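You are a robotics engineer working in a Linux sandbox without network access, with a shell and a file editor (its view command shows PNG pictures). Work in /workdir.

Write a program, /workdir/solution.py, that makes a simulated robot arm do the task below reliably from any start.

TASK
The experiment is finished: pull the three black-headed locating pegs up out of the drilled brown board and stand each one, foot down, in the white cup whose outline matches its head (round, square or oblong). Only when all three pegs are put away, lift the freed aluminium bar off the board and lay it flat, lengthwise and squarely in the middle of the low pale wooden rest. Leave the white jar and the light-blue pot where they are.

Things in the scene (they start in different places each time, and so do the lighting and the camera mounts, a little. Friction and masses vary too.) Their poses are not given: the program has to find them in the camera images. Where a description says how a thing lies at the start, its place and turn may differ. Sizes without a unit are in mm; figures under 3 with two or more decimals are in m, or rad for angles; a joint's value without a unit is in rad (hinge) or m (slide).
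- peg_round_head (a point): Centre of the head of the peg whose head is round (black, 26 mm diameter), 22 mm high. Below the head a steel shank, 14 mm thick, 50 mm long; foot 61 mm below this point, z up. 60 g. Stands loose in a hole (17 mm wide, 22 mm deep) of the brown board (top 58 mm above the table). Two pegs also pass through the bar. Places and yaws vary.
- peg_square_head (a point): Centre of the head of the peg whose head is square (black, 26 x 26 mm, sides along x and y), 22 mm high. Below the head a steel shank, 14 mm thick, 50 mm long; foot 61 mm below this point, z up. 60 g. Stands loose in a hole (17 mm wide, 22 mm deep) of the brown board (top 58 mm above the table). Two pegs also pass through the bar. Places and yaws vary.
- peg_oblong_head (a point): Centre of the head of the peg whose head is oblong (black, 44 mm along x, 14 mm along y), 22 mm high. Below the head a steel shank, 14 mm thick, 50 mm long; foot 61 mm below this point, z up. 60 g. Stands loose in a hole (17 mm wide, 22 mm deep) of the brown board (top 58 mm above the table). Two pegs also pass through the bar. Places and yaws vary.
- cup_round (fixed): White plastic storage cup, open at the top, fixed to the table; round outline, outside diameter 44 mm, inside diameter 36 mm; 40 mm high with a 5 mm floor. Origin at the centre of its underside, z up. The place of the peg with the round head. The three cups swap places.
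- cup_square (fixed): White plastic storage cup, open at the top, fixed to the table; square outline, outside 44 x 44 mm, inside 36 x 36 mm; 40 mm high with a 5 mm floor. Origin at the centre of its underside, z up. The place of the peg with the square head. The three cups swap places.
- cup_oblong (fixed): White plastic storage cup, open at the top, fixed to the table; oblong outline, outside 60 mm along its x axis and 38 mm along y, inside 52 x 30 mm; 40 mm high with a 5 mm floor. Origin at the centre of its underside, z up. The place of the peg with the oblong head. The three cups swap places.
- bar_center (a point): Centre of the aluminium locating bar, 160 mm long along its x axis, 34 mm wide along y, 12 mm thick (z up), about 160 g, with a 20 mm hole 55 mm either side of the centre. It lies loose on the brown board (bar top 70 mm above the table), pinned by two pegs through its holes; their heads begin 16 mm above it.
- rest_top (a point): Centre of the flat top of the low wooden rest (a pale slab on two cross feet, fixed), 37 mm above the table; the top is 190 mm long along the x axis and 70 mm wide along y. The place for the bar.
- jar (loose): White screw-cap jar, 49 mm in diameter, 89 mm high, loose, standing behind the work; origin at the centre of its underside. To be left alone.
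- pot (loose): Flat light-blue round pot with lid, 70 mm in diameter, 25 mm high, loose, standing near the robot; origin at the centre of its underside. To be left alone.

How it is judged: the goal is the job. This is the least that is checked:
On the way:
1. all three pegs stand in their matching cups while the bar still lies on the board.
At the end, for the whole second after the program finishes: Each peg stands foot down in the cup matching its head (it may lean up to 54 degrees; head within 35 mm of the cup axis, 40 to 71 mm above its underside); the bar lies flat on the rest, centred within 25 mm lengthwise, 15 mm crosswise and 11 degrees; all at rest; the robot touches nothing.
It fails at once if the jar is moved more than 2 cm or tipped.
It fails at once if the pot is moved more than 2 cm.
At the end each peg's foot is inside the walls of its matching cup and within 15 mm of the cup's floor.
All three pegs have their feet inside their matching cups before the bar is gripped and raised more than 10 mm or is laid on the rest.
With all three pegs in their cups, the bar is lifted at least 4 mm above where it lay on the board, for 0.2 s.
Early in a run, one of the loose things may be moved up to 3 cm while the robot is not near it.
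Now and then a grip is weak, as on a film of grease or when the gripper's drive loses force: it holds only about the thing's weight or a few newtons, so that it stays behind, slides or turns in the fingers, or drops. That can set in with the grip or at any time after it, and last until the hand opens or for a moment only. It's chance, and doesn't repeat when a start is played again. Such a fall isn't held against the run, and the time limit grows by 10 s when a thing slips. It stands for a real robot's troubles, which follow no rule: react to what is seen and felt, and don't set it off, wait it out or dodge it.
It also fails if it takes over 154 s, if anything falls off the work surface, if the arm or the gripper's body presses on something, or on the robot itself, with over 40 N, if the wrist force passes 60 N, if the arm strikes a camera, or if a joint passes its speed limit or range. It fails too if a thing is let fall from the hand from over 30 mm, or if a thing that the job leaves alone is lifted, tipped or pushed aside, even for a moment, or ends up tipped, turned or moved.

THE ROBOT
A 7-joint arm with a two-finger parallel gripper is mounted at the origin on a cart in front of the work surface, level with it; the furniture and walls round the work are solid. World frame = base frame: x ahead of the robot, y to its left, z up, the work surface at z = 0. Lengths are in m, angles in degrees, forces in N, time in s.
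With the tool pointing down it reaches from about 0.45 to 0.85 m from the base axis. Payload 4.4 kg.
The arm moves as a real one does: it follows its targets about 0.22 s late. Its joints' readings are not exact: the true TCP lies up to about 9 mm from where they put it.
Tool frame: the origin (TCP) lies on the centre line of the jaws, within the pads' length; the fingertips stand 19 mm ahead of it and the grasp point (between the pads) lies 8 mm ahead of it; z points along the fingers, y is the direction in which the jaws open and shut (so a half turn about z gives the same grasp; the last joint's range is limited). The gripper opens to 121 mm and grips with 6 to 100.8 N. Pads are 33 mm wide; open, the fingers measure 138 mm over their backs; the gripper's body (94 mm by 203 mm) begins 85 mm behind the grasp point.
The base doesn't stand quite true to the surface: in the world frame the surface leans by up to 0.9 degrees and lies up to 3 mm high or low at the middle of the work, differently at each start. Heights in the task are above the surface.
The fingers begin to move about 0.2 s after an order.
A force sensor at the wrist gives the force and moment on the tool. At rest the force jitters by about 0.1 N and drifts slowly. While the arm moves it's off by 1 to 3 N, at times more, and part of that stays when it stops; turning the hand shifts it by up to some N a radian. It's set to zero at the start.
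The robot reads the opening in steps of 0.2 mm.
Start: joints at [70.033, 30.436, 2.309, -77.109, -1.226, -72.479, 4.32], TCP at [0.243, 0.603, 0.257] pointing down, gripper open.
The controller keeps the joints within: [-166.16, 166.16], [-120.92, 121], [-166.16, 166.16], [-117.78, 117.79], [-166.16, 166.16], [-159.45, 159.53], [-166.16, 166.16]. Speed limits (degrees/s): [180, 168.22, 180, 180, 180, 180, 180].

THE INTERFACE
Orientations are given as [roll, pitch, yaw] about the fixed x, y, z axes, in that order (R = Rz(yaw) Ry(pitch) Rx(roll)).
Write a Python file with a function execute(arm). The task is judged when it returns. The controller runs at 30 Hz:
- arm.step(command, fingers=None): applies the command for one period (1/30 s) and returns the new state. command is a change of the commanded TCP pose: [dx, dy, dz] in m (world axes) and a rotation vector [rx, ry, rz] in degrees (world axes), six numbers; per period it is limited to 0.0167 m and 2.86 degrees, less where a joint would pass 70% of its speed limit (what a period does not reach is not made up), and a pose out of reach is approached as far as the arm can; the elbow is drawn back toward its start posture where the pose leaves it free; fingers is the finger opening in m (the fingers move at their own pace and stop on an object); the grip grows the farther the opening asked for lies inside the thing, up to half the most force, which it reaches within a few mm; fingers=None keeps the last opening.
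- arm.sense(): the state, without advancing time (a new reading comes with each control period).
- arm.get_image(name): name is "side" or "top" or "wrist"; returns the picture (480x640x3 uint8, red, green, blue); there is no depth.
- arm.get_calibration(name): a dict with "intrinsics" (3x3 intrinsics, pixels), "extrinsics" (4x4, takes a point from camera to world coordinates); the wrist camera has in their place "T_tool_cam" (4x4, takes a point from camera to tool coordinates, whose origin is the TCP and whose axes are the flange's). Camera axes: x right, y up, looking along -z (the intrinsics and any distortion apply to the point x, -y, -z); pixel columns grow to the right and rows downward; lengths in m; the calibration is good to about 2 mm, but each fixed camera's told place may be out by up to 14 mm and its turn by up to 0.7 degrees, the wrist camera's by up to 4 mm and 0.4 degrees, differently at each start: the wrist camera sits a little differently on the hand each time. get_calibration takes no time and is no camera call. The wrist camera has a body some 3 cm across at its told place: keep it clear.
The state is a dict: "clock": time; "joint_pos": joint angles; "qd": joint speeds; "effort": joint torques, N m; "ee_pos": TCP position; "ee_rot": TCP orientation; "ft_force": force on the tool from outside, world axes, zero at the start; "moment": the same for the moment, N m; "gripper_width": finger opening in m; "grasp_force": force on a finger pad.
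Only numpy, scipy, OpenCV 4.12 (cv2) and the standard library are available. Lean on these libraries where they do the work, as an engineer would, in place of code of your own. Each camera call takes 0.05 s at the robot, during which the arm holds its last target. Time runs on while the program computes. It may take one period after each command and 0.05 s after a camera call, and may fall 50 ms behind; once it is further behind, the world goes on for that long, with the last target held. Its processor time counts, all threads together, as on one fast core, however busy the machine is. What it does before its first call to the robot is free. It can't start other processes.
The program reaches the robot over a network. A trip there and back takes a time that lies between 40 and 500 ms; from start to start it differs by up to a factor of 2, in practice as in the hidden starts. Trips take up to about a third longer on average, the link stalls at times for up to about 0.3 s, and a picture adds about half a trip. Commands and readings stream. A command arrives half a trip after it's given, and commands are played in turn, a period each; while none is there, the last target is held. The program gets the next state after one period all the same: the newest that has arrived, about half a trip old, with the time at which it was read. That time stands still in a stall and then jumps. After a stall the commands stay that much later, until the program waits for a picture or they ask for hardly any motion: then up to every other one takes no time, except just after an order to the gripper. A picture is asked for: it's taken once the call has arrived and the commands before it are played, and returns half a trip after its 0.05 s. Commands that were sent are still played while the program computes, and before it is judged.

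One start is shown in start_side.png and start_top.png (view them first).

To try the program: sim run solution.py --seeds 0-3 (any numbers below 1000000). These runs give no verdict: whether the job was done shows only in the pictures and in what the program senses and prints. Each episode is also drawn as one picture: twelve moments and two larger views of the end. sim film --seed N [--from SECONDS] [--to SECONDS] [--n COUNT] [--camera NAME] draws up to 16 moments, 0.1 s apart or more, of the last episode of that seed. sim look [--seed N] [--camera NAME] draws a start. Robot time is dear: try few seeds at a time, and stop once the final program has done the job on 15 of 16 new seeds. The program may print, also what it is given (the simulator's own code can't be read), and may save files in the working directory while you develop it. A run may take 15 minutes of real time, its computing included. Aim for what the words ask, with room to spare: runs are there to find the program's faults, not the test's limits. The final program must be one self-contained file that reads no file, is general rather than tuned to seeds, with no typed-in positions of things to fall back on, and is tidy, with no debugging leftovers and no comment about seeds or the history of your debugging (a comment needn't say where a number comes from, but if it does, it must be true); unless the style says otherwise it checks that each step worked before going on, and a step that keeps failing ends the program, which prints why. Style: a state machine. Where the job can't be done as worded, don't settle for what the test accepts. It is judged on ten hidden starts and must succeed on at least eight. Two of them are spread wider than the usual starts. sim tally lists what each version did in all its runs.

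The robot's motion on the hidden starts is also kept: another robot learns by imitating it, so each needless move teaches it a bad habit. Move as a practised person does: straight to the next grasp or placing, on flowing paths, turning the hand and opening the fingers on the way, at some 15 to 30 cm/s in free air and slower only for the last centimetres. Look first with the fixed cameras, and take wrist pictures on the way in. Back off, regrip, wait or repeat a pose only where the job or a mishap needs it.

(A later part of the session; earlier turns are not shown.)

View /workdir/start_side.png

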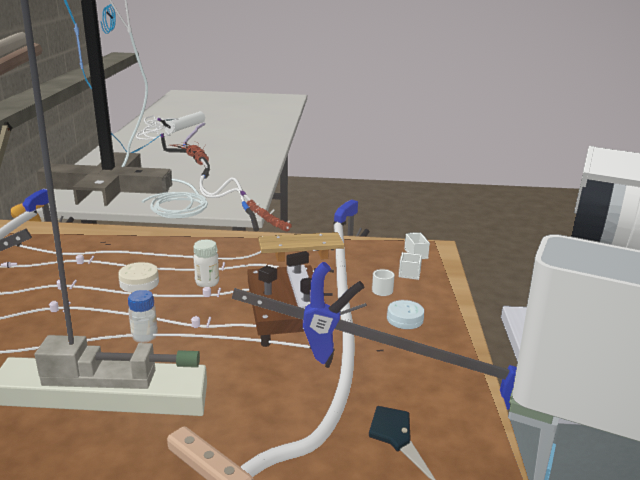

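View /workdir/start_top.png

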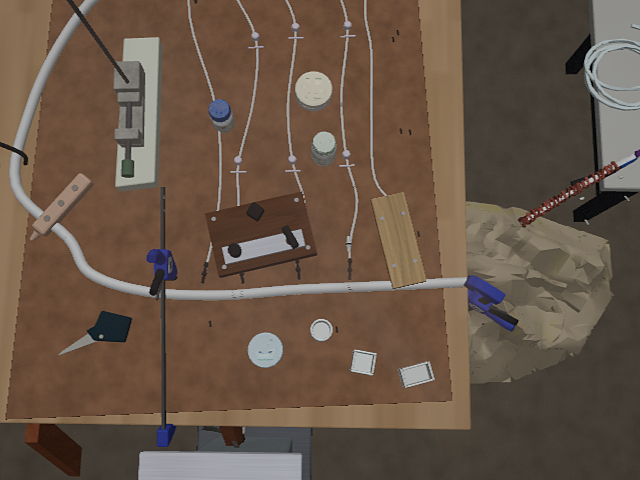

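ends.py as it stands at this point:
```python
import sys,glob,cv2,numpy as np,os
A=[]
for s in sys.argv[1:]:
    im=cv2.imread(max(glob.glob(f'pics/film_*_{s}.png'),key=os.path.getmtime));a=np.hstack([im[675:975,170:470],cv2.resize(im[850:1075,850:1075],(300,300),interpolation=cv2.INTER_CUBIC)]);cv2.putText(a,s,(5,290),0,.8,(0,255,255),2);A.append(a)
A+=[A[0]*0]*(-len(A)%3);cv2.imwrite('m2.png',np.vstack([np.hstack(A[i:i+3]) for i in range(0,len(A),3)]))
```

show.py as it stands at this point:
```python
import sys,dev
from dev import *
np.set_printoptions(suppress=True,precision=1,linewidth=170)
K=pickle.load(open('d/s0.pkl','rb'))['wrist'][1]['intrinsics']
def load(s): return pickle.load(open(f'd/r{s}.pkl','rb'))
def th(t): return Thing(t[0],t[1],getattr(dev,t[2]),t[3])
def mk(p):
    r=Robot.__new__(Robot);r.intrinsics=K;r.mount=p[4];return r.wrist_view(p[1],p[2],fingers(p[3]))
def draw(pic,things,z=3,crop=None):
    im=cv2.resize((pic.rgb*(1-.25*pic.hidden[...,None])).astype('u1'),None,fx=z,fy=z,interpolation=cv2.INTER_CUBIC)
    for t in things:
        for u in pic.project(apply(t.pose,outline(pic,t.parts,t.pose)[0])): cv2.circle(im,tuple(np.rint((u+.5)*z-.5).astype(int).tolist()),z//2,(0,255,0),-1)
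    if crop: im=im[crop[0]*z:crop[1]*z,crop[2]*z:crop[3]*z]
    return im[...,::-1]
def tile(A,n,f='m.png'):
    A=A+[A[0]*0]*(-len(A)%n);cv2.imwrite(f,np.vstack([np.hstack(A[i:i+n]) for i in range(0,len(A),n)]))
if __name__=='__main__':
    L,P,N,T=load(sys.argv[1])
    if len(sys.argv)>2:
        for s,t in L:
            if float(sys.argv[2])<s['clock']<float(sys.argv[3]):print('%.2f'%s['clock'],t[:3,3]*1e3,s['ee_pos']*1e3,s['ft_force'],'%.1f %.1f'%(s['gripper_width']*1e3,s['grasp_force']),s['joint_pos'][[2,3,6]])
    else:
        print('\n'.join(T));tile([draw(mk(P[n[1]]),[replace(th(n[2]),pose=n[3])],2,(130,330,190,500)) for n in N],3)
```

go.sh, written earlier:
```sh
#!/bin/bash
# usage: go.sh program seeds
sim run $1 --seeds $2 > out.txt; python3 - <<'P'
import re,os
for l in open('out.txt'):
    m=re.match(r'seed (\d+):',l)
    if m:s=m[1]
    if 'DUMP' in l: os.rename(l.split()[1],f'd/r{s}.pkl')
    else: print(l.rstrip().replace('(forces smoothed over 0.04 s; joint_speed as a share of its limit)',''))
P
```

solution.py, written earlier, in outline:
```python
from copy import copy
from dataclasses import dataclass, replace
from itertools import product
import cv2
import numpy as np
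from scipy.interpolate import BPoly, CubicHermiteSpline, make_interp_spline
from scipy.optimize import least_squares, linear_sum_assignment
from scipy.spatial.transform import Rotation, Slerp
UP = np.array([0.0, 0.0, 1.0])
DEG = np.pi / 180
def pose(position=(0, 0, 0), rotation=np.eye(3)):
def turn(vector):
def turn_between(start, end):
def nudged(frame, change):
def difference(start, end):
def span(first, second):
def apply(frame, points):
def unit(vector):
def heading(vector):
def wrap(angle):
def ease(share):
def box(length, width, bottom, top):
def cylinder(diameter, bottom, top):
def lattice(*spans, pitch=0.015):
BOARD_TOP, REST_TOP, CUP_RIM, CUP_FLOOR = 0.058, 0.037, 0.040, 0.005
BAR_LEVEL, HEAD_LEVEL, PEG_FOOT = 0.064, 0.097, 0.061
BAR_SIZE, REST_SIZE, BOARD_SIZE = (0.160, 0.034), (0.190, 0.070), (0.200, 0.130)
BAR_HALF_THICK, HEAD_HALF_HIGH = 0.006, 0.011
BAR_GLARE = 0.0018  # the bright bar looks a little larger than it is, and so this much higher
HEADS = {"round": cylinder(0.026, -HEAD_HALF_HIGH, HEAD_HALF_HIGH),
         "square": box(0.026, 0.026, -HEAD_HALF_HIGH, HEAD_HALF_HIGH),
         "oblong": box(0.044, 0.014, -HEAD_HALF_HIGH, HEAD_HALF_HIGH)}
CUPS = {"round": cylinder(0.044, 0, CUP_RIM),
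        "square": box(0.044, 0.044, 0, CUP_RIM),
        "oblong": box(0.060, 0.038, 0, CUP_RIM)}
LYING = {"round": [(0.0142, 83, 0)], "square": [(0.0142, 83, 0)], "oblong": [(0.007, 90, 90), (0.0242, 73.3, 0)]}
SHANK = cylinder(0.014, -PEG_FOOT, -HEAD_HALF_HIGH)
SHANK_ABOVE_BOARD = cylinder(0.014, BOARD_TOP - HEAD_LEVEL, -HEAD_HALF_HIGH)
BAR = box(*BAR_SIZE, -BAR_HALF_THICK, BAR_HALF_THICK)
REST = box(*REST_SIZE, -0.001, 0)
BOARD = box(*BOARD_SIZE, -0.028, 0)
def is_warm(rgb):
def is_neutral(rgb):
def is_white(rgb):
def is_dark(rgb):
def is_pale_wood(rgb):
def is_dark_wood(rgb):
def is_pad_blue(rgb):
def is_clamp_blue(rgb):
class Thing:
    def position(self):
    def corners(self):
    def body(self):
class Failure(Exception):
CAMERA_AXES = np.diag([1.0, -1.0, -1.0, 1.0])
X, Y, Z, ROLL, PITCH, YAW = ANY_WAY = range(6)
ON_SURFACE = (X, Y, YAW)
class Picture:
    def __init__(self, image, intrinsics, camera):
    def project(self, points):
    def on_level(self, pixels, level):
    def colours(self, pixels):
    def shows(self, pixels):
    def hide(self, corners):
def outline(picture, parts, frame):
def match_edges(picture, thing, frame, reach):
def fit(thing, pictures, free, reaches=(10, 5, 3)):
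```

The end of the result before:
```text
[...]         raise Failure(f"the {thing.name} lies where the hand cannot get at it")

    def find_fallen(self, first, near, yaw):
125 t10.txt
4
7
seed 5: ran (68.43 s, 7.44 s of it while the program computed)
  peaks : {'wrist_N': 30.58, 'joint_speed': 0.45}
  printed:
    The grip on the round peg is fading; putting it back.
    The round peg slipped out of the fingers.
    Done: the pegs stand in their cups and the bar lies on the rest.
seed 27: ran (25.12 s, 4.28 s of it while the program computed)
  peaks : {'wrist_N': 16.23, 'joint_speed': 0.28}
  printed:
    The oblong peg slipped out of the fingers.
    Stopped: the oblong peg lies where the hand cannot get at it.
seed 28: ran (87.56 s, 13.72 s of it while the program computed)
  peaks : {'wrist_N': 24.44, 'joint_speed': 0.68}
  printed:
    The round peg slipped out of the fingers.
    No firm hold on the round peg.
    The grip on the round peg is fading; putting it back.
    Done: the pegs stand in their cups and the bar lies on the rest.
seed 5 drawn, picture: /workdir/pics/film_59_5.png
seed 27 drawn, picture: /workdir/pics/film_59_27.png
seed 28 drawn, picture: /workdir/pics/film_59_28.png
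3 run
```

```bash
cd /workdir && python3 ends.py 5 27 28; grep -v '#DBG' dev.py > solution.py; python3 -c "import solution"; awk 'length>120{print FILENAME": "FNR}' solution.py; python3 -m pyflakes solution.py 2>&1 | head; grep -n -i 'dbg\|seed\|HOOK\|pickle\|open(' solution.py; python3 - <<'E'
import ast,re
s=open('solution.py').read();t=ast.parse(s)
names={n.name for n in ast.walk(t) if isinstance(n,(ast.FunctionDef,ast.ClassDef))}|{n.id for n in ast.walk(t) if isinstance(n,ast.Name)}|{n.attr for n in ast.walk(t) if isinstance(n,ast.Attribute) and isinstance(n.ctx,ast.Store)}
print([n for n in names if len(re.findall(r'\b'+n+r'\b',s))<2])
for f in ast.walk(t):
    if isinstance(f,ast.FunctionDef):
        st={n.id for n in ast.walk(f) if isinstance(n,ast.Name) and isinstance(n.ctx,ast.Store)}|{a.arg for a in f.args.args};ld={n.id for n in ast.walk(f) if isinstance(n,ast.Name) and isinstance(n.ctx,ast.Load)}
        if st-ld-{'_','self'}:print(f.name,st-ld-{'_','self'})
E
tail -8 solution.py; cat go.sh
```

View /workdir/m2.png

```text
['execute', 'bool', 'str', 'object']
bar_places {'rest', 'bar'}
                          route.speeds[index:], end_speed, opening)


def execute(arm):
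    try:
        Job(arm).run()
    except Failure as failure:
        print(f"Stopped: {failure}.")
#!/bin/bash
# usage: go.sh program seeds
sim run $1 --seeds $2 > out.txt; python3 - <<'P'
import re,os
for l in open('out.txt'):
    m=re.match(r'seed (\d+):',l)
    if m:s=m[1]
    if 'DUMP' in l: os.rename(l.split()[1],f'd/r{s}.pkl')
    else: print(l.rstrip().replace('(forces smoothed over 0.04 s; joint_speed as a share of its limit)',''))
P
```

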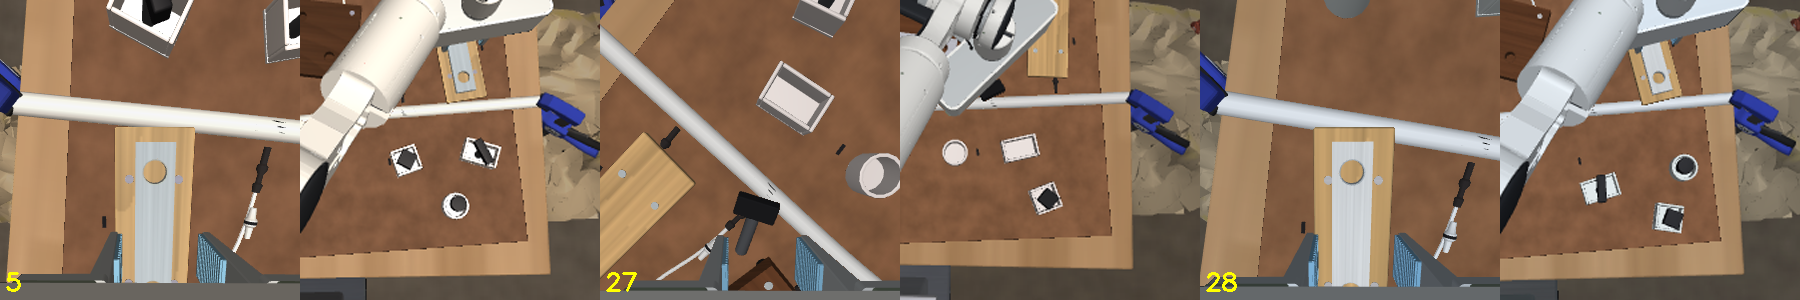

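```bash
cd /workdir && ./go.sh solution.py 200-207 | grep -v drawn; python3 ends.py 200 201 202 203 204 205 206 207
```

View /workdir/m2.png

```text
seed 200: ran (34.58 s, 0.43 s of it while the program computed)
  peaks : {'wrist_N': 18.27, 'joint_speed': 0.33}
  printed:
    Done: the pegs stand in their cups and the bar lies on the rest.
seed 201: ran (33.78 s, 0.38 s of it while the program computed)
  peaks : {'wrist_N': 16.14, 'joint_speed': 0.3}
  printed:
    Done: the pegs stand in their cups and the bar lies on the rest.
seed 202: ran (36.18 s, 0.35 s of it while the program computed)
  peaks : {'wrist_N': 46.89, 'joint_speed': 0.43}
  printed:
    The grip on the oblong peg is fading; putting it back.
    Done: the pegs stand in their cups and the bar lies on the rest.
seed 203: ran (35.31 s, 0.43 s of it while the program computed)
  peaks : {'wrist_N': 17.75, 'joint_speed': 0.45}
  printed:
    Done: the pegs stand in their cups and the bar lies on the rest.
seed 204: ran (34.09 s, 0.38 s of it while the program computed)
  peaks : {'wrist_N': 22.06, 'joint_speed': 0.26}
  printed:
    Done: the pegs stand in their cups and the bar lies on the rest.
seed 205: ran (35.36 s, 0.45 s of it while the program computed)
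  peaks : {'wrist_N': 19.02, 'joint_speed': 0.35}
  printed:
    Done: the pegs stand in their cups and the bar lies on the rest.
seed 206: ran (34.88 s, 0.37 s of it while the program computed)
  peaks : {'wrist_N': 17.81, 'joint_speed': 0.43}
  printed:
    Done: the pegs stand in their cups and the bar lies on the rest.
seed 207: ran (32.7 s, 0.45 s of it while the program computed)
  peaks : {'wrist_N': 23.37, 'joint_speed': 0.43}
  printed:
    Done: the pegs stand in their cups and the bar lies on the rest.
8 run
```

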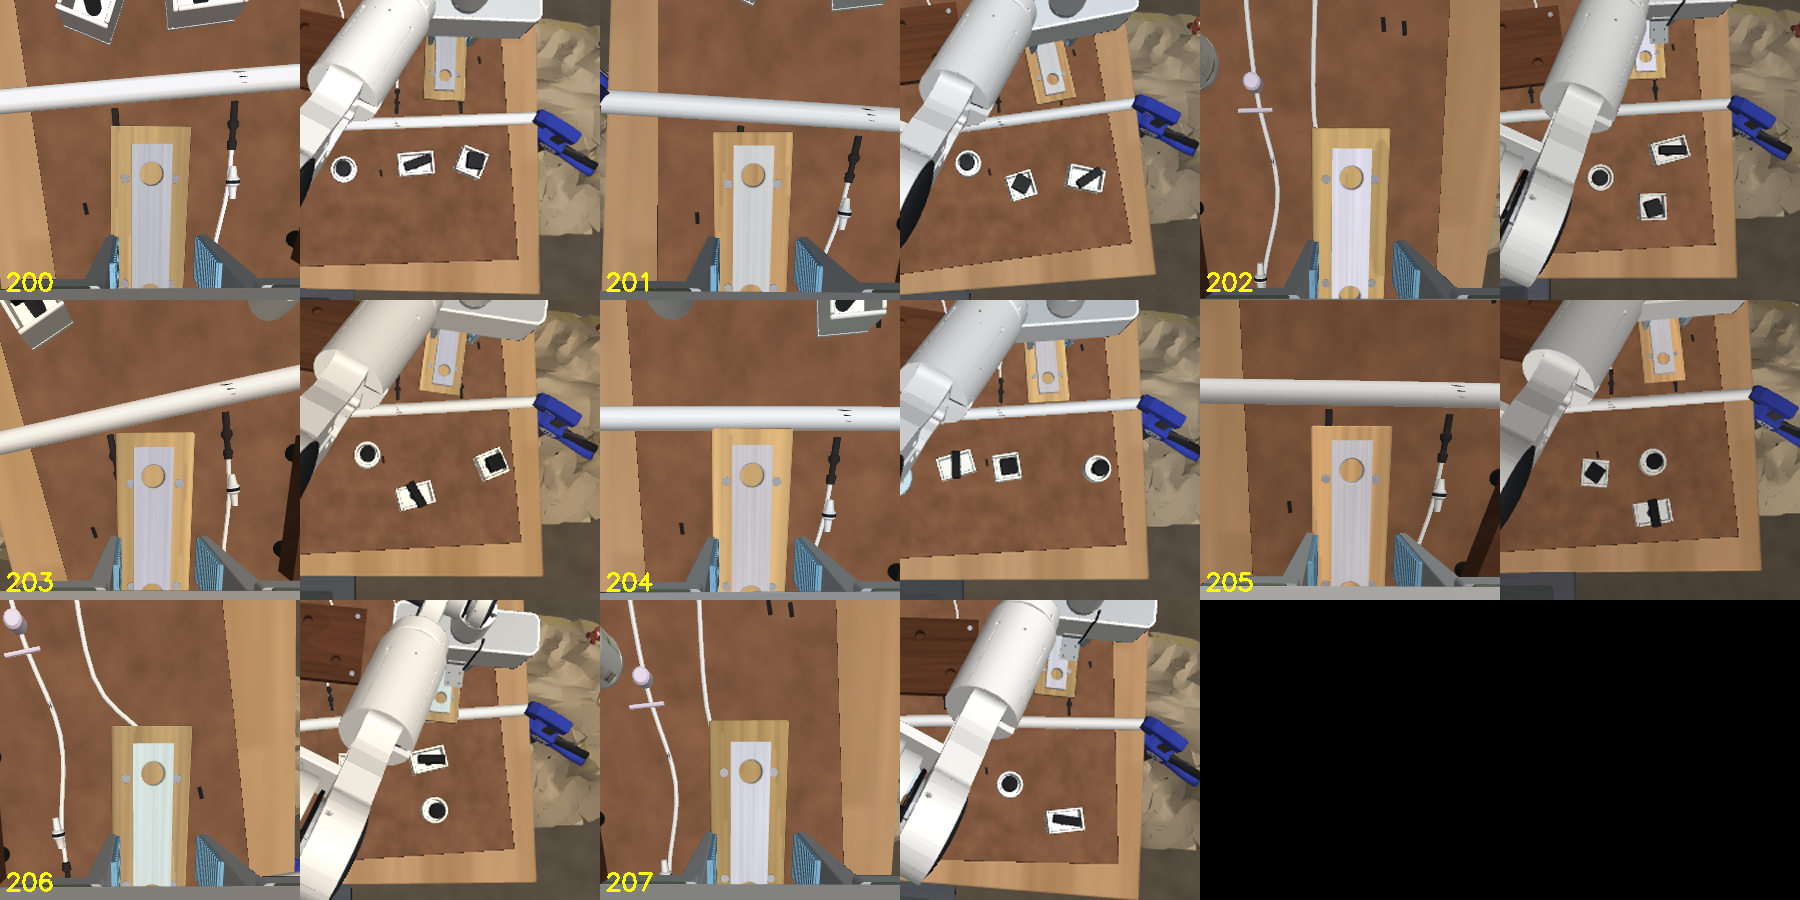

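```bash
cd /workdir && cp $(ls -t pics/film_*_202.png | head -1) m3.png; cat > t23.py <<'E'
from show import *
import glob
for s in range(29):
    L,P,N,T=load(s)
    ev=[(l.split()[1],float(l.split()[2])) for l in T if l.startswith('==')]
    for a,b in zip(ev,ev[1:]):
        if a[0]=='carry' and b[0]=='regrip':
            W=[x for x in L if a[1]<x[0]['clock']<b[1]+1]
            print(s,a[1],b[1],'peak %.1f'%max(np.linalg.norm(x[0]['ft_force']) for x in W),'rise %.1f'%(np.ptp([x[0]['ee_pos'][2] for x in W])*1e3))
            if s in(5,28):
                for x,t in W:print('   %.2f %.1f %.1f'%(x['clock'],t[2,3]*1e3,x['ee_pos'][2]*1e3),x['ft_force'],'%.1f %.1f'%(x['gripper_width']*1e3,x['grasp_force']))
E
python3 t23.py
```

View /workdir/m3.png

```text
2 5.95 6.192 peak 3.3 rise 4.2
2 18.383 18.617 peak 1.3 rise 4.4
2 20.042 20.333 peak 1.6 rise 7.0
5 14.35 14.658 peak 3.3 rise 5.9
   14.38 106.4 106.0 [ 0.3 -0.7  1. ] 24.9 50.3
   14.42 107.4 106.0 [ 0.1 -0.8  1.7] 24.9 50.3
   14.45 109.3 106.0 [-0.2 -0.7  2.1] 24.9 50.3
   14.48 111.9 106.0 [ 0.  -0.7  2.7] 24.9 50.3
   14.53 114.7 106.0 [-0.2 -0.6  3.2] 24.9 50.3
   14.55 117.6 105.9 [-0.5  0.   0.5] 25.1 28.3
   14.58 117.6 106.0 [ 0.6 -0.6 -0.6] 25.5 8.9
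   14.62 111.5 106.3 [ 0.6 -0.8 -0.9] 25.7 3.5
   14.66 105.4 107.4 [-0.  -0.9 -0.8] 25.7 2.6
   14.68 105.4 108.5 [-0.1 -1.3 -0.1] 25.7 2.5
   14.72 105.4 110.0 [ 0.1 -0.8  0.6] 25.7 2.4
   14.75 105.4 111.1 [ 0.7 -0.7  1.2] 25.7 2.4
   14.78 105.4 111.4 [-0.4 -1.2  1.3] 25.7 2.4
   14.82 105.4 111.1 [-0.1 -0.9  1.2] 26.2 0.0
   14.85 105.4 110.7 [ 0.2 -0.9  0.7] 28.4 0.0
   14.89 105.4 109.7 [ 0.2 -1.2  0.3] 33.5 0.0
   14.92 105.4 109.1 [ 0.5 -1.   0.1] 37.1 0.0
   14.96 105.4 108.0 [ 0.2 -0.6  0.2] 42.2 0.0
   14.98 105.4 107.5 [ 0.3 -0.7 -0. ] 43.7 0.0
   15.03 105.4 106.8 [ 0.2 -0.6  0.1] 45.1 0.0
   15.18 105.4 105.8 [-0.2 -0.7 -0. ] 46.0 0.0
   15.22 105.4 105.8 [-0.3 -0.9 -0. ] 46.0 0.0
   15.25 105.4 105.8 [-0.5 -0.9  0.1] 46.0 0.0
   15.26 105.4 105.8 [-0.3 -0.9 -0. ] 46.0 0.0
   15.26 105.4 105.8 [-0.3 -0.9 -0. ] 46.0 0.0
   15.26 105.4 105.8 [-0.3 -0.9 -0. ] 46.0 0.0
   15.38 105.4 105.7 [-0.3 -0.9 -0.1] 46.0 0.0
   15.65 106.4 105.5 [-0.1 -0.7  1. ] 24.9 50.4
7 6.267 6.742 peak 2.0 rise 16.7
9 13.242 13.542 peak 2.1 rise 7.4
11 15.35 15.65 peak 1.8 rise 7.1
11 25.233 25.525 peak 7.9 rise 6.6
13 16.958 17.225 peak 2.0 rise 5.3
14 5.933 6.233 peak 1.9 rise 7.0
17 13.292 13.592 peak 4.0 rise 6.6
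20 21.433 21.9 peak 4.5 rise 16.8
21 29.192 29.492 peak 20.9 rise 7.2
22 15.208 15.508 peak 1.4 rise 6.8
22 24.6 24.9 peak 8.3 rise 6.6
25 6.417 6.717 peak 1.8 rise 7.2
28 63.167 63.5 peak 1.8 rise 11.4
   63.20 63.0 62.5 [-0.7 -0.4 -0.3] 24.9 50.2
   63.23 64.1 62.5 [-0.7 -0.3 -0.3] 24.9 50.2
   63.27 66.1 62.6 [-0.8 -0.2 -0.6] 24.9 50.2
   63.30 68.8 62.6 [-0.6 -0.2 -0.6] 24.9 50.2
   63.31 72.3 62.6 [-0.3 -0.2 -0.4] 24.9 50.2
   63.31 76.0 62.6 [-0.3 -0.2 -0.4] 24.9 50.2
   63.39 80.6 62.9 [ 0.  -0.5 -0.4] 25.5 11.1
   63.43 80.6 63.4 [ 0.  -0.2 -0.3] 25.5 9.4
   63.47 71.6 64.1 [-0.2 -0.3 -1. ] 25.5 9.1
   63.50 62.5 65.0 [-0.1 -0.3 -0.7] 25.5 9.1
   63.53 62.5 66.0 [-0.4 -0.9 -0.8] 24.9 51.0
   63.57 62.5 67.4 [-0.  -0.7 -1.7] 24.8 50.4
   63.60 62.5 69.2 [ 0.2 -0.4 -1.8] 24.8 50.4
   63.63 62.5 71.3 [-0.4 -0.7 -0.5] 24.8 50.4
   63.67 62.5 73.0 [-1.3 -0.3  1.2] 24.8 50.4
   63.70 62.5 73.7 [-0.2 -0.9  1.4] 24.8 50.4
   63.73 62.5 73.3 [-0.7 -0.6  0.3] 24.8 50.4
   63.77 62.5 72.0 [-0.9 -0.7 -0.1] 26.0 0.0
   63.80 62.5 70.3 [-0.4 -0.  -0.5] 29.3 0.0
   63.83 62.5 68.5 [-0.3  0.1 -1.1] 33.7 0.0
   63.87 62.5 66.8 [-0.5 -0.1 -0.8] 38.8 0.0
   63.90 62.5 65.5 [-0.7 -0.1 -0.5] 42.4 0.0
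   63.93 62.5 64.5 [-0. -0.  0.] 44.2 0.0
   64.20 62.5 62.5 [-0.2 -0.6 -0.2] 46.0 0.0
   64.23 62.5 62.4 [-0.4 -0.5 -0.1] 46.0 0.0
   64.27 62.5 62.4 [-0.5 -0.5 -0.1] 46.0 0.0
   64.30 62.5 62.3 [-0.5 -0.3  0.3] 46.0 0.0
   64.33 62.5 62.3 [-0.4 -0.3  0. ] 46.0 0.0
   64.36 62.5 62.4 [-0.4  0.  -0. ] 46.0 0.0
   64.40 62.5 62.4 [-0.4  0.   0. ] 46.0 0.0
   64.43 62.5 62.5 [-0.6  0.3 -0.1] 46.0 0.0
   64.47 62.5 62.6 [-0.4 -0.3  0.2] 46.0 0.0
```

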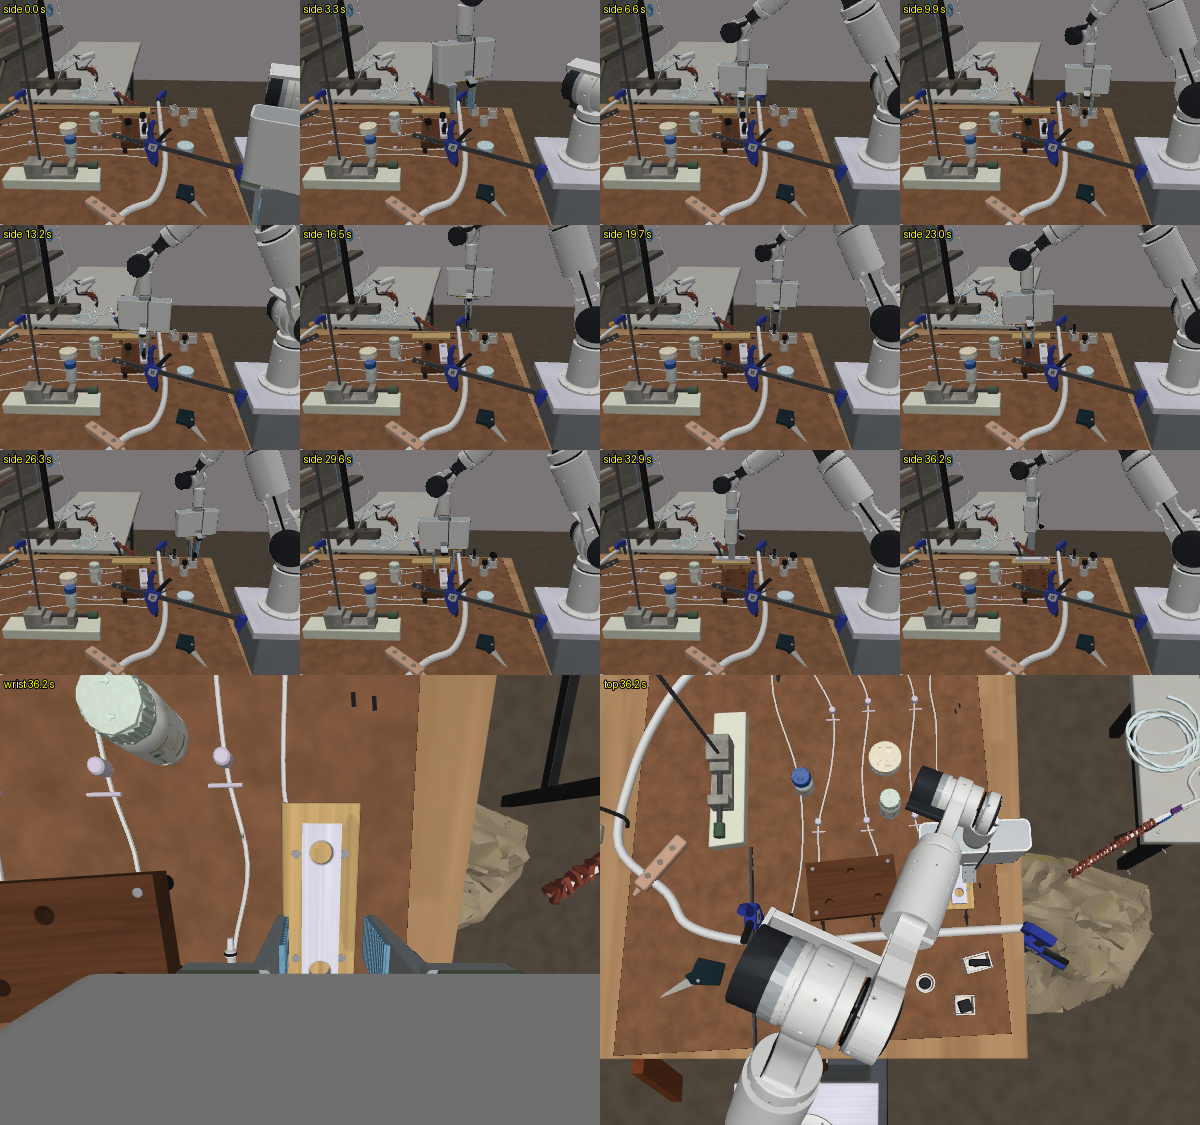

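```bash
cd /workdir && ./go.sh dev.py 202,204,207 | grep -v drawn; cat > t24.py <<'E'
from show import *
for s in sys.argv[1:]:
    L,P,N,T=load(s)
    ev=[(l.split()[1],float(l.split()[2])) for l in T if l.startswith('==')]+[('end',999)]
    o=[]
    for a,b in zip(ev,ev[1:]):
        W=[x[0] for x in L if a[1]<x[0]['clock']<=b[1]]
        if W:
            m=max(W,key=lambda x:np.linalg.norm(x['ft_force']))
            if np.linalg.norm(m['ft_force'])>6:o.append('%s@%.2f %s'%(a[0],m['clock'],m['ft_force']))
    print(s,*o,sep='\n   ')
    print('\n'.join(l for l in T if l.startswith(('touch','close','grip'))))
E
python3 t24.py 202 204 207
```

```text
seed 202: ran (37.39 s, 0.41 s of it while the program computed)
  peaks : {'wrist_N': 37.25, 'joint_speed': 0.43}
  printed:
    The grip on the round peg is fading; putting it back.
    The grip on the bar is fading; putting it back.
    Done: the pegs stand in their cups and the bar lies on the rest.
seed 204: ran (34.19 s, 0.38 s of it while the program computed)
  peaks : {'wrist_N': 20.7, 'joint_speed': 0.26}
  printed:
    Done: the pegs stand in their cups and the bar lies on the rest.
seed 207: ran (34.82 s, 0.32 s of it while the program computed)
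  peaks : {'wrist_N': 25.47, 'joint_speed': 0.43}
  printed:
    The grip on the square peg is fading; putting it back.
    Done: the pegs stand in their cups and the bar lies on the rest.
3 run
202
   set_down@10.98 [-1.4  0.8 42.3]
   release@11.05 [-2.5  0.3 40.2]
   set_down@18.77 [-0.3  1.   6.3]
   release@18.90 [-1.3  2.5 14.3]
   release@26.68 [-0.1  1.6 11.9]
   carry@30.32 [-2.7  2.1  9.5]
   release@35.01 [-1.2  1.7  7.5]
close [ 1.465 -1.817] 0.479
grip True 25.116 48.906 [-0.202 -0.117 -0.689]
close [-0.166  2.079] 0.562
grip True 24.934 50.389 [-1.217 -0.284 -0.996]
touch round cup True 3.5 8.768 [-1.831  0.235 39.519] 23.528
close [1.749 0.309] 0.669
grip True 13.832 50.522 [ 0.343  0.019 -0.481]
touch oblong cup True 7.512 7.008 [-0.316  0.981  6.317] 14.054
close [2.031 3.131] 0.508
grip True 25.844 50.564 [-0.127 -0.13  -0.085]
touch square cup True 7.676 8.698 [0.415 0.453 5.166] 18.386
close [1.443 1.159] 0.976
grip True 33.124 47.894 [-0.836 -0.517  2.664]
close [-0.026  0.077] 0.961
grip True 32.942 50.412 [-0.763  0.014  2.031]
touch rest True 5. 5.688 [-0.314  1.316  4.747] 27.381
204
   set_down@10.22 [-0.1  0.1  7.6]
   release@10.39 [-0.3  1.3 14.6]
   set_down@18.00 [ 0.1  0.6 10.1]
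   release@18.14 [-1.1  1.9 22.3]
   carry@21.89 [-1.2  0.6  8.4]
   set_down@25.37 [ 0.1  0.4 12.8]
   release@25.50 [-0.9  2.1 20.6]
close [ 0.093 -0.116] 0.782
grip True 24.934 50.405 [ 0.041 -0.02   0.684]
touch round cup True 3.5 2.214 [-0.117  0.08   7.625] 24.317
close [-0.241  1.078] 0.703
grip True 25.844 50.493 [ 0.766 -0.077  0.333]
touch square cup True 3.143 1.829 [ 0.192  1.186 15.617] 13.868
close [ 0.549 -0.047] 0.675
grip True 43.68 50.395 [-0.256 -0.248  2.812]
touch oblong cup True 2.767 1.592 [ 0.062  0.373 12.791] 16.592
close [ 0.176 -0.431] 0.933
grip True 33.67 50.529 [-0.303  0.93  -1.005]
touch rest True 5. 2.367 [0.14  0.942 2.188] 17.088
207
   set_down@11.10 [-0.3  0.8 10.5]
   release@11.24 [-0.7  1.9 20.9]
   set_down@17.85 [-1.6  0.2 18.4]
   release@17.88 [-2.2  1.  26.6]
   carry@21.74 [-2.   0.6  6.6]
   set_down@25.25 [-0.7  0.8  6. ]
   release@25.38 [-1.   2.5 14.8]
   carry@29.33 [-4.7  2.6 12.5]
close [0.549 0.967] 0.604
grip True 25.844 50.387 [-0.296 -0.047 -0.409]
close [-1.443 -0.69 ] 0.768
grip True 26.026 49.978 [-1.52   0.295  0.442]
touch square cup True 3.5 3.265 [ 0.265  1.182 15.489] 13.969
close [0.586 1.023] 0.61
grip True 25.116 50.386 [-1.768  0.434  1.297]
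touch round cup True 3.843 6.351 [-2.239  0.978 26.639] 25.21
close [1.57  1.006] 0.648
grip True 13.832 50.384 [-0.406  0.323  0.897]
touch oblong cup True 6.015 6.827 [-0.759  1.487  8.082] 14.451
close [0.271 0.176] 0.98
grip True 33.488 50.426 [-1.657  1.215  3.786]
touch rest True 5. 6.319 [-0.669 -0.751  0.808] 19.905
```

```bash
cd /workdir && python3 show.py 202 10.2 11.3; for s in 11 15 16 17 18 19 20 21 22 23 24 25 26 27 28 5 10 202 204 207; do echo "-- $s"; python3 - $s <<'E'
from show import *
L,P,N,T=load(sys.argv[1])
for k in('pads','bar ','load','home'):print(next(l for l in T if l.startswith(k))[:110])
print([ (l.split()[1],*l.split('[')[0].split()[-3:],l.split()[-1]) for l in T if l.startswith('touch')],[l for l in T if l.startswith('barz')])
E
done
```

```text
10.22 [ 359.  -259.6  108.9] [ 371.6 -256.5  141.4] [-0.8 -0.7 -0.2] 24.9 50.4 [ -13.2 -113.6   54.7]
10.25 [ 359.  -259.6  106.1] [ 368.7 -257.3  137.4] [-0.5 -1.4 -0.3] 24.9 50.4 [ -13.4 -114.    54.2]
10.28 [ 359.  -259.6  103.2] [ 366.9 -257.8  134.4] [ 0.1 -0.9 -1.4] 24.9 50.4 [ -13.5 -114.3   53.8]
10.32 [ 359.  -259.6  100.4] [ 364.4 -258.3  129.4] [-0.8 -1.3 -1.1] 24.9 50.4 [ -13.7 -114.8   53.3]
10.35 [ 359.  -259.6   97.6] [ 362.9 -258.6  125.5] [-0.7 -0.2 -0.7] 24.9 50.4 [ -13.9 -115.1   52.9]
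10.38 [ 359.  -259.6   94.7] [ 361.8 -258.8  121.9] [-0.1  0.5 -0.7] 24.9 50.4 [ -14.  -115.3   52.5]
10.42 [ 359.  -259.6   91.9] [ 361.  -259.1  118.4] [-0.6 -0.4 -0.9] 24.9 50.4 [ -14.2 -115.6   52.1]
10.45 [ 359.  -259.6   89.1] [ 360.4 -259.3  115. ] [ 0.1  0.2 -0.1] 24.9 50.4 [ -14.3 -115.7   51.8]
10.48 [ 359.  -259.6   86.2] [ 360.  -259.5  111.8] [-0.   0.3 -1. ] 24.9 50.4 [ -14.5 -115.9   51.4]
10.52 [ 359.  -259.6   83.4] [ 359.8 -259.6  108.7] [-0.5 -0.2 -0.7] 24.9 50.4 [ -14.6 -116.    51.1]
10.55 [ 359.  -259.6   80.6] [ 359.7 -259.6  105.6] [-0.5 -1.  -1.1] 24.9 50.4 [ -14.8 -116.2   50.8]
10.58 [ 359.  -259.6   78.1] [ 359.6 -259.6  102.6] [ 0.  -0.8 -0.7] 24.9 50.4 [ -15.  -116.3   50.4]
10.62 [ 359.  -259.6   76.5] [ 359.5 -259.6   99.7] [ 0.3  0.2 -0.4] 24.9 50.4 [ -15.2 -116.4   50.1]
10.65 [ 359.  -259.6   74.8] [ 359.5 -259.5   96.7] [-1.   0.1 -1.1] 24.9 50.4 [ -15.3 -116.5   49.8]
10.68 [ 359.  -259.6   73.9] [ 359.5 -259.4   94.6] [-0.3 -0.2 -0.7] 24.9 50.4 [ -15.5 -116.5   49.5]
10.72 [ 359.  -259.6   73.2] [ 359.5 -259.4   91. ] [-0.4 -0.  -0.9] 24.9 50.4 [ -15.8 -116.6   49. ]
10.75 [ 359.  -259.6   72.5] [ 359.4 -259.3   88.3] [-0.3 -0.3 -0.7] 24.9 50.4 [ -16.  -116.7   48.7]
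10.78 [ 359.  -259.6   71.8] [ 359.4 -259.2   85.6] [-0.1  0.2 -1.7] 24.9 50.4 [ -16.1 -116.8   48.3]
10.82 [ 359.  -259.6   71.1] [ 359.3 -259.2   83.3] [-0.2 -0.1 -1.2] 25.1 27.6 [ -16.3 -116.8   48. ]
10.85 [ 359.  -259.6   70.4] [ 359.2 -259.1   81.1] [-0.1  0.5 -1.2] 25.3 23.7 [ -16.5 -116.9   47.8]
10.88 [ 359.  -259.6   70.4] [ 359.1 -259.1   79.7] [-0.4  0.2 -1.1] 25.3 22.8 [ -16.6 -116.9   47.6]
10.92 [ 359.  -259.6   70.4] [ 359.1 -259.1   77.8] [ 0.  -0.5 -1. ] 25.3 22.3 [ -16.7 -116.9   47.3]
10.95 [ 359.  -259.6   70.3] [ 359.1 -259.1   76.5] [ 0.  -0.  -0.9] 25.3 22.2 [ -16.8 -116.9   47.1]
10.98 [ 359.  -259.6   70.3] [ 359.3 -259.5   75.8] [-1.4  0.8 42.3] 25.3 23.0 [ -17.  -116.9   46.9]
11.02 [ 359.  -259.6   75.8] [ 359.6 -260.4   75.7] [-1.8  0.2 39.5] 25.3 23.5 [ -17.1 -116.9   46.7]
11.05 [ 359.  -259.6   75.8] [ 359.8 -261.1   75.6] [-2.5  0.3 40.2] 25.3 23.9 [ -17.2 -116.8   46.6]
11.08 [ 359.  -259.6   75.8] [ 359.8 -261.    74.9] [-0.2 -1.1  3.1] 25.3 21.3 [ -17.3 -116.9   46.5]
11.11 [ 359.  -259.6   75.8] [ 359.7 -260.6   74.1] [-0.   0.1 -0.1] 25.5 8.9 [ -17.3 -116.9   46.5]
11.14 [ 359.  -259.6   75.8] [ 359.5 -259.9   73.3] [-0.3  0.3 -0.5] 25.7 2.8 [ -17.3 -117.    46.4]
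11.18 [ 359.  -259.6   75.8] [ 359.5 -259.6   73.1] [ 0.6 -0.6 -0.6] 25.7 1.4 [ -17.3 -117.    46.4]
11.21 [ 359.  -259.6   75.8] [ 359.4 -259.4   73.2] [ 0.3 -0.4  0.1] 25.7 1.2 [ -17.3 -117.    46.4]
11.24 [ 359.  -259.6   75.8] [ 359.1 -259.1   73.4] [ 0.  -0.2 -0.6] 25.7 1.2 [ -17.4 -117.    46.4]
11.28 [ 359.  -259.6   75.8] [ 358.8 -258.9   73.8] [-0.4 -0.3 -0.6] 25.7 1.2 [ -17.4 -117.    46.4]
-- 11
pads [-3.2    2.009  1.322] 0.914
bar [527.215 -87.482  58.552] [-2.155  0.225 -5.448] 0.971 [0.803 0.637 0.69 ]
load 0.885 0.835 [0.    0.    0.088 0.    0.    0.   ]
home [ -3.758   1.796   0.232   0.      0.    -10.887] 0.881 [ 0.363 -0.2   -0.005]
[('square', 'True', '7.5', '-0.028', '14.034'), ('oblong', 'False', '4.', '-0.037', '14.278'), ('round', 'False', '4.', '-0.012', '23.943'), ('rest', 'True', '7.5', '6.482', '20.789')] ['barz 2.963']
-- 15
pads [-0.905 -3.353 -2.55 ] 0.844
bar [562.768 -66.138  61.639] [-0.461 -1.454 -2.361] 0.958 [0.545 0.842 0.656]
load 0.528 0.512 [0.    0.    0.118 0.    0.    0.   ]
home [-2.363  3.425 -4.48   0.     0.    -4.814] 0.978 [ 0.391 -0.15  -0.009]
[('oblong', 'True', '5.', '3.05', '14.239'), ('round', 'True', '4.2', '0.769', '24.831'), ('square', 'True', '2.412', '-0.763', '14.078'), ('rest', 'True', '5.', '2.476', '16.475')] ['barz 4.037']
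-- 16
pads [-4.546 -0.01  -2.175] 0.697
bar [554.643 -97.937  63.305] [-2.042  0.244 -0.695] 0.965 [0.895 0.824 0.773]
load 0.655 0.654 [ 0.     0.    -0.059  0.     0.     0.   ]
home [ -2.678   3.511  -2.416   0.      0.    -23.332] 0.948 [ 0.393 -0.258 -0.003]
[('oblong', 'True', '7.5', '4.209', '15.534'), ('round', 'False', '6.306', '-0.092', '17.715'), ('square', 'True', '6.306', '3.889', '13.9'), ('rest', 'True', '7.5', '5.135', '16.435')] ['barz 2.387']
-- 17
pads [ 1.516 -0.001 -2.619] 0.926
bar [ 569.41  -116.684   64.868] [-1.037 -0.266  0.868] 0.96 [0.869 0.808 0.91 ]
load 0.899 0.9 [ 0.     0.    -3.096  0.     0.     0.   ]
home [ -2.85    4.137 -10.315   0.      0.    496.243] 0.943 [ 0.4   -0.311 -0.009]
[('round', 'True', '7.5', '8.258', '24.682'), ('oblong', 'True', '7.5', '4.393', '17.472'), ('square', 'True', '9.006', '7.886', '15.607'), ('rest', 'True', '7.5', '7.89', '21.577')] ['barz 1.551']
-- 18
pads [-3.173  1.07  -2.438] 0.902
bar [544.428 -73.901  66.025] [-0.919 -0.688  2.025] 0.975 [0.9   0.819 0.776]
load 0.489 0.489 [0.    0.    0.215 0.    0.    0.   ]
home [ -1.055   0.757  -4.999   0.      0.    -10.171] 0.98 [ 0.35  -0.363 -0.005]
[('oblong', 'True', '5.', '0.083', '14.239'), ('square', 'True', '2.222', '0.308', '14.233'), ('round', 'True', '2.', '1.293', '24.462'), ('rest', 'True', '5.', '3.039', '16.531')] ['barz 1.769']
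-- 19
pads [-1.62  -1.647  0.111] 0.914
bar [546.721 -60.465  66.782] [-0.37  -0.786  2.782] 0.968 [0.849 0.79  0.8  ]
load 0.945 0.971 [ 0.     0.    -3.434  0.     0.     0.   ]
home [  -2.846    3.066   -6.031    0.       0.    -334.313] 0.935 [ 0.398 -0.2   -0.005]
[('round', 'True', '5.', '1.5', '20.973'), ('square', 'True', '3.167', '0.518', '14.288'), ('oblong', 'False', '2.', '-3.055', '14.924'), ('rest', 'True', '5.', '4.162', '20.789')] ['barz 0.636']
-- 20
pads [-0.672  0.579 -1.239] 0.96
bar [536.181 -96.573  62.952] [-0.445  1.593 -1.048] 0.942 [0.898 0.849 0.771]
load 0.583 0.621 [0.    0.    1.092 0.    0.    0.   ]
home [ 3.106  7.256  0.042  0.     0.    -3.156] 0.977 [ 0.309 -0.287 -0.003]
[('oblong', 'True', '5.', '0.219', '14.42'), ('square', 'True', '2.313', '0.848', '15.287'), ('round', 'True', '2.', '1.369', '24.379'), ('rest', 'True', '5.', '6.638', '16.603')] ['barz 1.966']
-- 21
pads [ 0.81   0.937 -1.079] 0.929
bar [568.077 -80.347  64.104] [-0.467 -1.16   0.104] 0.97 [0.806 0.803 0.693]
load 0.638 0.627 [ 0.     0.    -2.153  0.     0.     0.   ]
home [  1.143   6.661  -0.718   0.      0.    273.145] 0.946 [ 0.29  -0.31  -0.002]
[('round', 'True', '5.', '5.922', '23.209'), ('oblong', 'True', '6.115', '4.635', '16.673'), ('square', 'True', '5.628', '2.493', '15.757'), ('rest', 'True', '5.', '5.019', '17.415')] ['barz 2.83']
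-- 22
pads [-1.868  1.063  1.47 ] 0.929
bar [ 543.203 -119.522   61.649] [-1.011 -0.035 -2.351] 0.945 [0.781 0.822 0.619]
load 0.738 0.734 [ 0.     0.    -3.322  0.     0.     0.   ]
home [-0.434  3.596 -1.808  0.     0.    43.753] 0.969 [ 0.316 -0.304 -0.006]
[('round', 'True', '5.', '3.461', '23.455'), ('square', 'True', '4.474', '1.634', '18.151'), ('oblong', 'True', '3.081', '4.25', '16.879'), ('rest', 'True', '5.', '3.892', '21.491')] ['barz 2.699']
-- 23
pads [-1.554  0.987 -3.19 ] 0.951
bar [561.109 -78.424  64.682] [-0.659 -0.406  0.682] 0.966 [0.869 0.778 0.796]
load 0.874 0.872 [0.    0.    0.032 0.    0.    0.   ]
home [ 3.387  2.689 -2.407  0.     0.    13.812] 0.979 [ 0.385 -0.403 -0.004]
[('square', 'True', '5.', '2.788', '19.545'), ('oblong', 'True', '4.026', '2.538', '17.086'), ('round', 'True', '3.534', '3.753', '24.815'), ('rest', 'True', '5.', '3.924', '17.095')] ['barz 2.807']
-- 24
pads [ 2.577 -2.621  1.404] 0.928
bar [ 540.458 -103.172   69.476] [ 0.06  -1.081  5.476] 0.921 [0.871 0.686 0.865]
load 0.851 0.857 [ 0.     0.    -3.058  0.     0.     0.   ]
home [ -2.375   4.086 -10.675   0.      0.    -28.735] 0.966 [ 0.357 -0.275 -0.007]
[('round', 'True', '5.', '3.615', '23.795'), ('oblong', 'True', '4.576', '1.561', '14.322'), ('square', 'True', '3.066', '0.546', '28.534'), ('rest', 'True', '5.', '2.75', '24.027')] ['barz -1.052']
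-- 25
pads [-2.001 -2.13   0.163] 0.927
bar [ 531.434 -125.785   66.609] [-0.341  0.655  2.609] 0.923 [0.804 0.906 0.755]
load 0.918 0.916 [ 0.     0.    -0.488  0.     0.     0.   ]
home [ -4.06    5.417  -5.123   0.      0.    389.958] 0.977 [ 0.368 -0.409 -0.004]
[('round', 'True', '3.5', '5.854', '21.218')] []
-- 26
pads [-3.832 -0.581 -0.82 ] 0.915
bar [ 550.099 -115.761   67.148] [-0.37   0.944  3.148] 0.885 [0.682 0.749 0.645]
load 0.528 0.528 [ 0.     0.    -0.042  0.     0.     0.   ]
home [-0.752 -0.077 -5.781  0.     0.    -1.898] 0.973 [ 0.345 -0.392 -0.004]
[('oblong', 'True', '3.5', '5.569', '14.529'), ('square', 'False', '5.', '-1.51', '29.645'), ('round', 'True', '5.38', '6.156', '23.459'), ('rest', 'True', '5.', '6.472', '26.744')] ['barz 1.481']
-- 27
pads [-0.234  3.16   1.397] 0.932
bar [ 561.257 -104.66    70.401] [-0.203  1.59   6.401] 0.903 [0.91  0.853 0.859]
load 0.906 0.905 [ 0.     0.    -0.456  0.     0.     0.   ]
home [  0.329   8.981 -11.032   0.      0.     -7.026] 0.966 [ 0.309 -0.335 -0.006]
[('square', 'True', '3.5', '2.79', '30.104')] []
-- 28
pads [ 1.514 -1.097  1.591] 0.938
bar [571.941 -62.363  67.363] [-0.168 -0.009  3.363] 0.985 [0.86  0.929 0.794]
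load 0.466 0.466 [ 0.     0.    -0.338  0.     0.     0.   ]
home [ -0.714   6.461  -1.14    0.      0.    -15.356] 0.976 [ 0.339 -0.254  0.   ]
[('oblong', 'True', '3.5', '-0.922', '14.293'), ('rest', 'True', '5.', '0.839', '24.778'), ('round', 'True', '5.', '4.272', '24.472'), ('square', 'True', '2.', '-0.012', '15.49'), ('rest', 'True', '5.', '4.258', '16.815')] ['barz 0.853']
-- 5
pads [2.061 1.445 1.514] 0.898
bar [568.951 -69.682  69.243] [0.193 0.799 5.243] 0.886 [0.727 0.845 0.73 ]
load 0. 0. [0. 0. 0. 0. 0. 0.]
home [ 4.285  2.44  -9.308  0.     0.     1.712] 0.973 [ 0.398 -0.375 -0.006]
[('oblong', 'True', '3.5', '2.241', '18.078'), ('rest', 'False', '5.', '-1.571', '13.773'), ('round', 'True', '5.', '-0.976', '24.963'), ('square', 'True', '3.161', '3.717', '33.876'), ('rest', 'True', '5.', '5.727', '24.01')] ['barz -2.583']
-- 10
pads [-2.85  -2.162  2.377] 0.935
bar [ 580.022 -111.185   69.64 ] [-0.288 -1.54   5.64 ] 0.918 [0.867 0.795 0.805]
load 0.777 0.773 [ 0.     0.    -1.095  0.     0.     0.   ]
home [ 2.804  5.598 -8.032  0.     0.    -0.992] 0.979 [ 0.288 -0.331 -0.004]
[('square', 'True', '3.5', '6.654', '17.374')] []
-- 202
pads [-3.467 -1.092  1.67 ] 0.954
bar [540.675 -99.505  69.453] [-1.19   3.162  5.453] 0.927 [0.736 0.834 0.777]
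load 0.677 0.478 [ 0.     0.    -0.486  0.     0.     0.   ]
home [ -1.904   7.644 -14.154   0.      0.     -6.05 ] 0.97 [ 0.358 -0.257 -0.011]
[('round', 'True', '3.5', '8.768', '23.528'), ('oblong', 'True', '7.512', '7.008', '14.054'), ('square', 'True', '7.676', '8.698', '18.386'), ('rest', 'True', '5.', '5.688', '27.381')] ['barz -4.247']
-- 204
pads [-1.231 -0.574  1.688] 0.927
bar [553.191 -68.253  65.633] [-0.896  0.017  1.633] 0.947 [0.863 0.869 0.769]
load 0.947 0.946 [ 0.     0.    -4.561  0.     0.     0.   ]
home [ -0.121   4.947  -6.698   0.      0.    398.14 ] 0.966 [ 0.373 -0.403 -0.007]
[('round', 'True', '3.5', '2.214', '24.317'), ('square', 'True', '3.143', '1.829', '13.868'), ('oblong', 'True', '2.767', '1.592', '16.592'), ('rest', 'True', '5.', '2.367', '17.088')] ['barz 2.439']
-- 207
pads [ 2.477 -2.022  0.124] 0.933
bar [537.761 -98.186  70.174] [-0.239  0.435  6.174] 0.89 [0.915 0.87  0.804]
load 0.601 0.602 [ 0.     0.    -1.763  0.     0.     0.   ]
home [ -1.277   3.466  -5.09    0.      0.    -12.865] 0.981 [ 0.371 -0.176 -0.001]
[('square', 'True', '3.5', '3.265', '13.969'), ('round', 'True', '3.843', '6.351', '25.21'), ('oblong', 'True', '6.015', '6.827', '14.451'), ('rest', 'True', '5.', '6.319', '19.905')] ['barz -1.721']
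```

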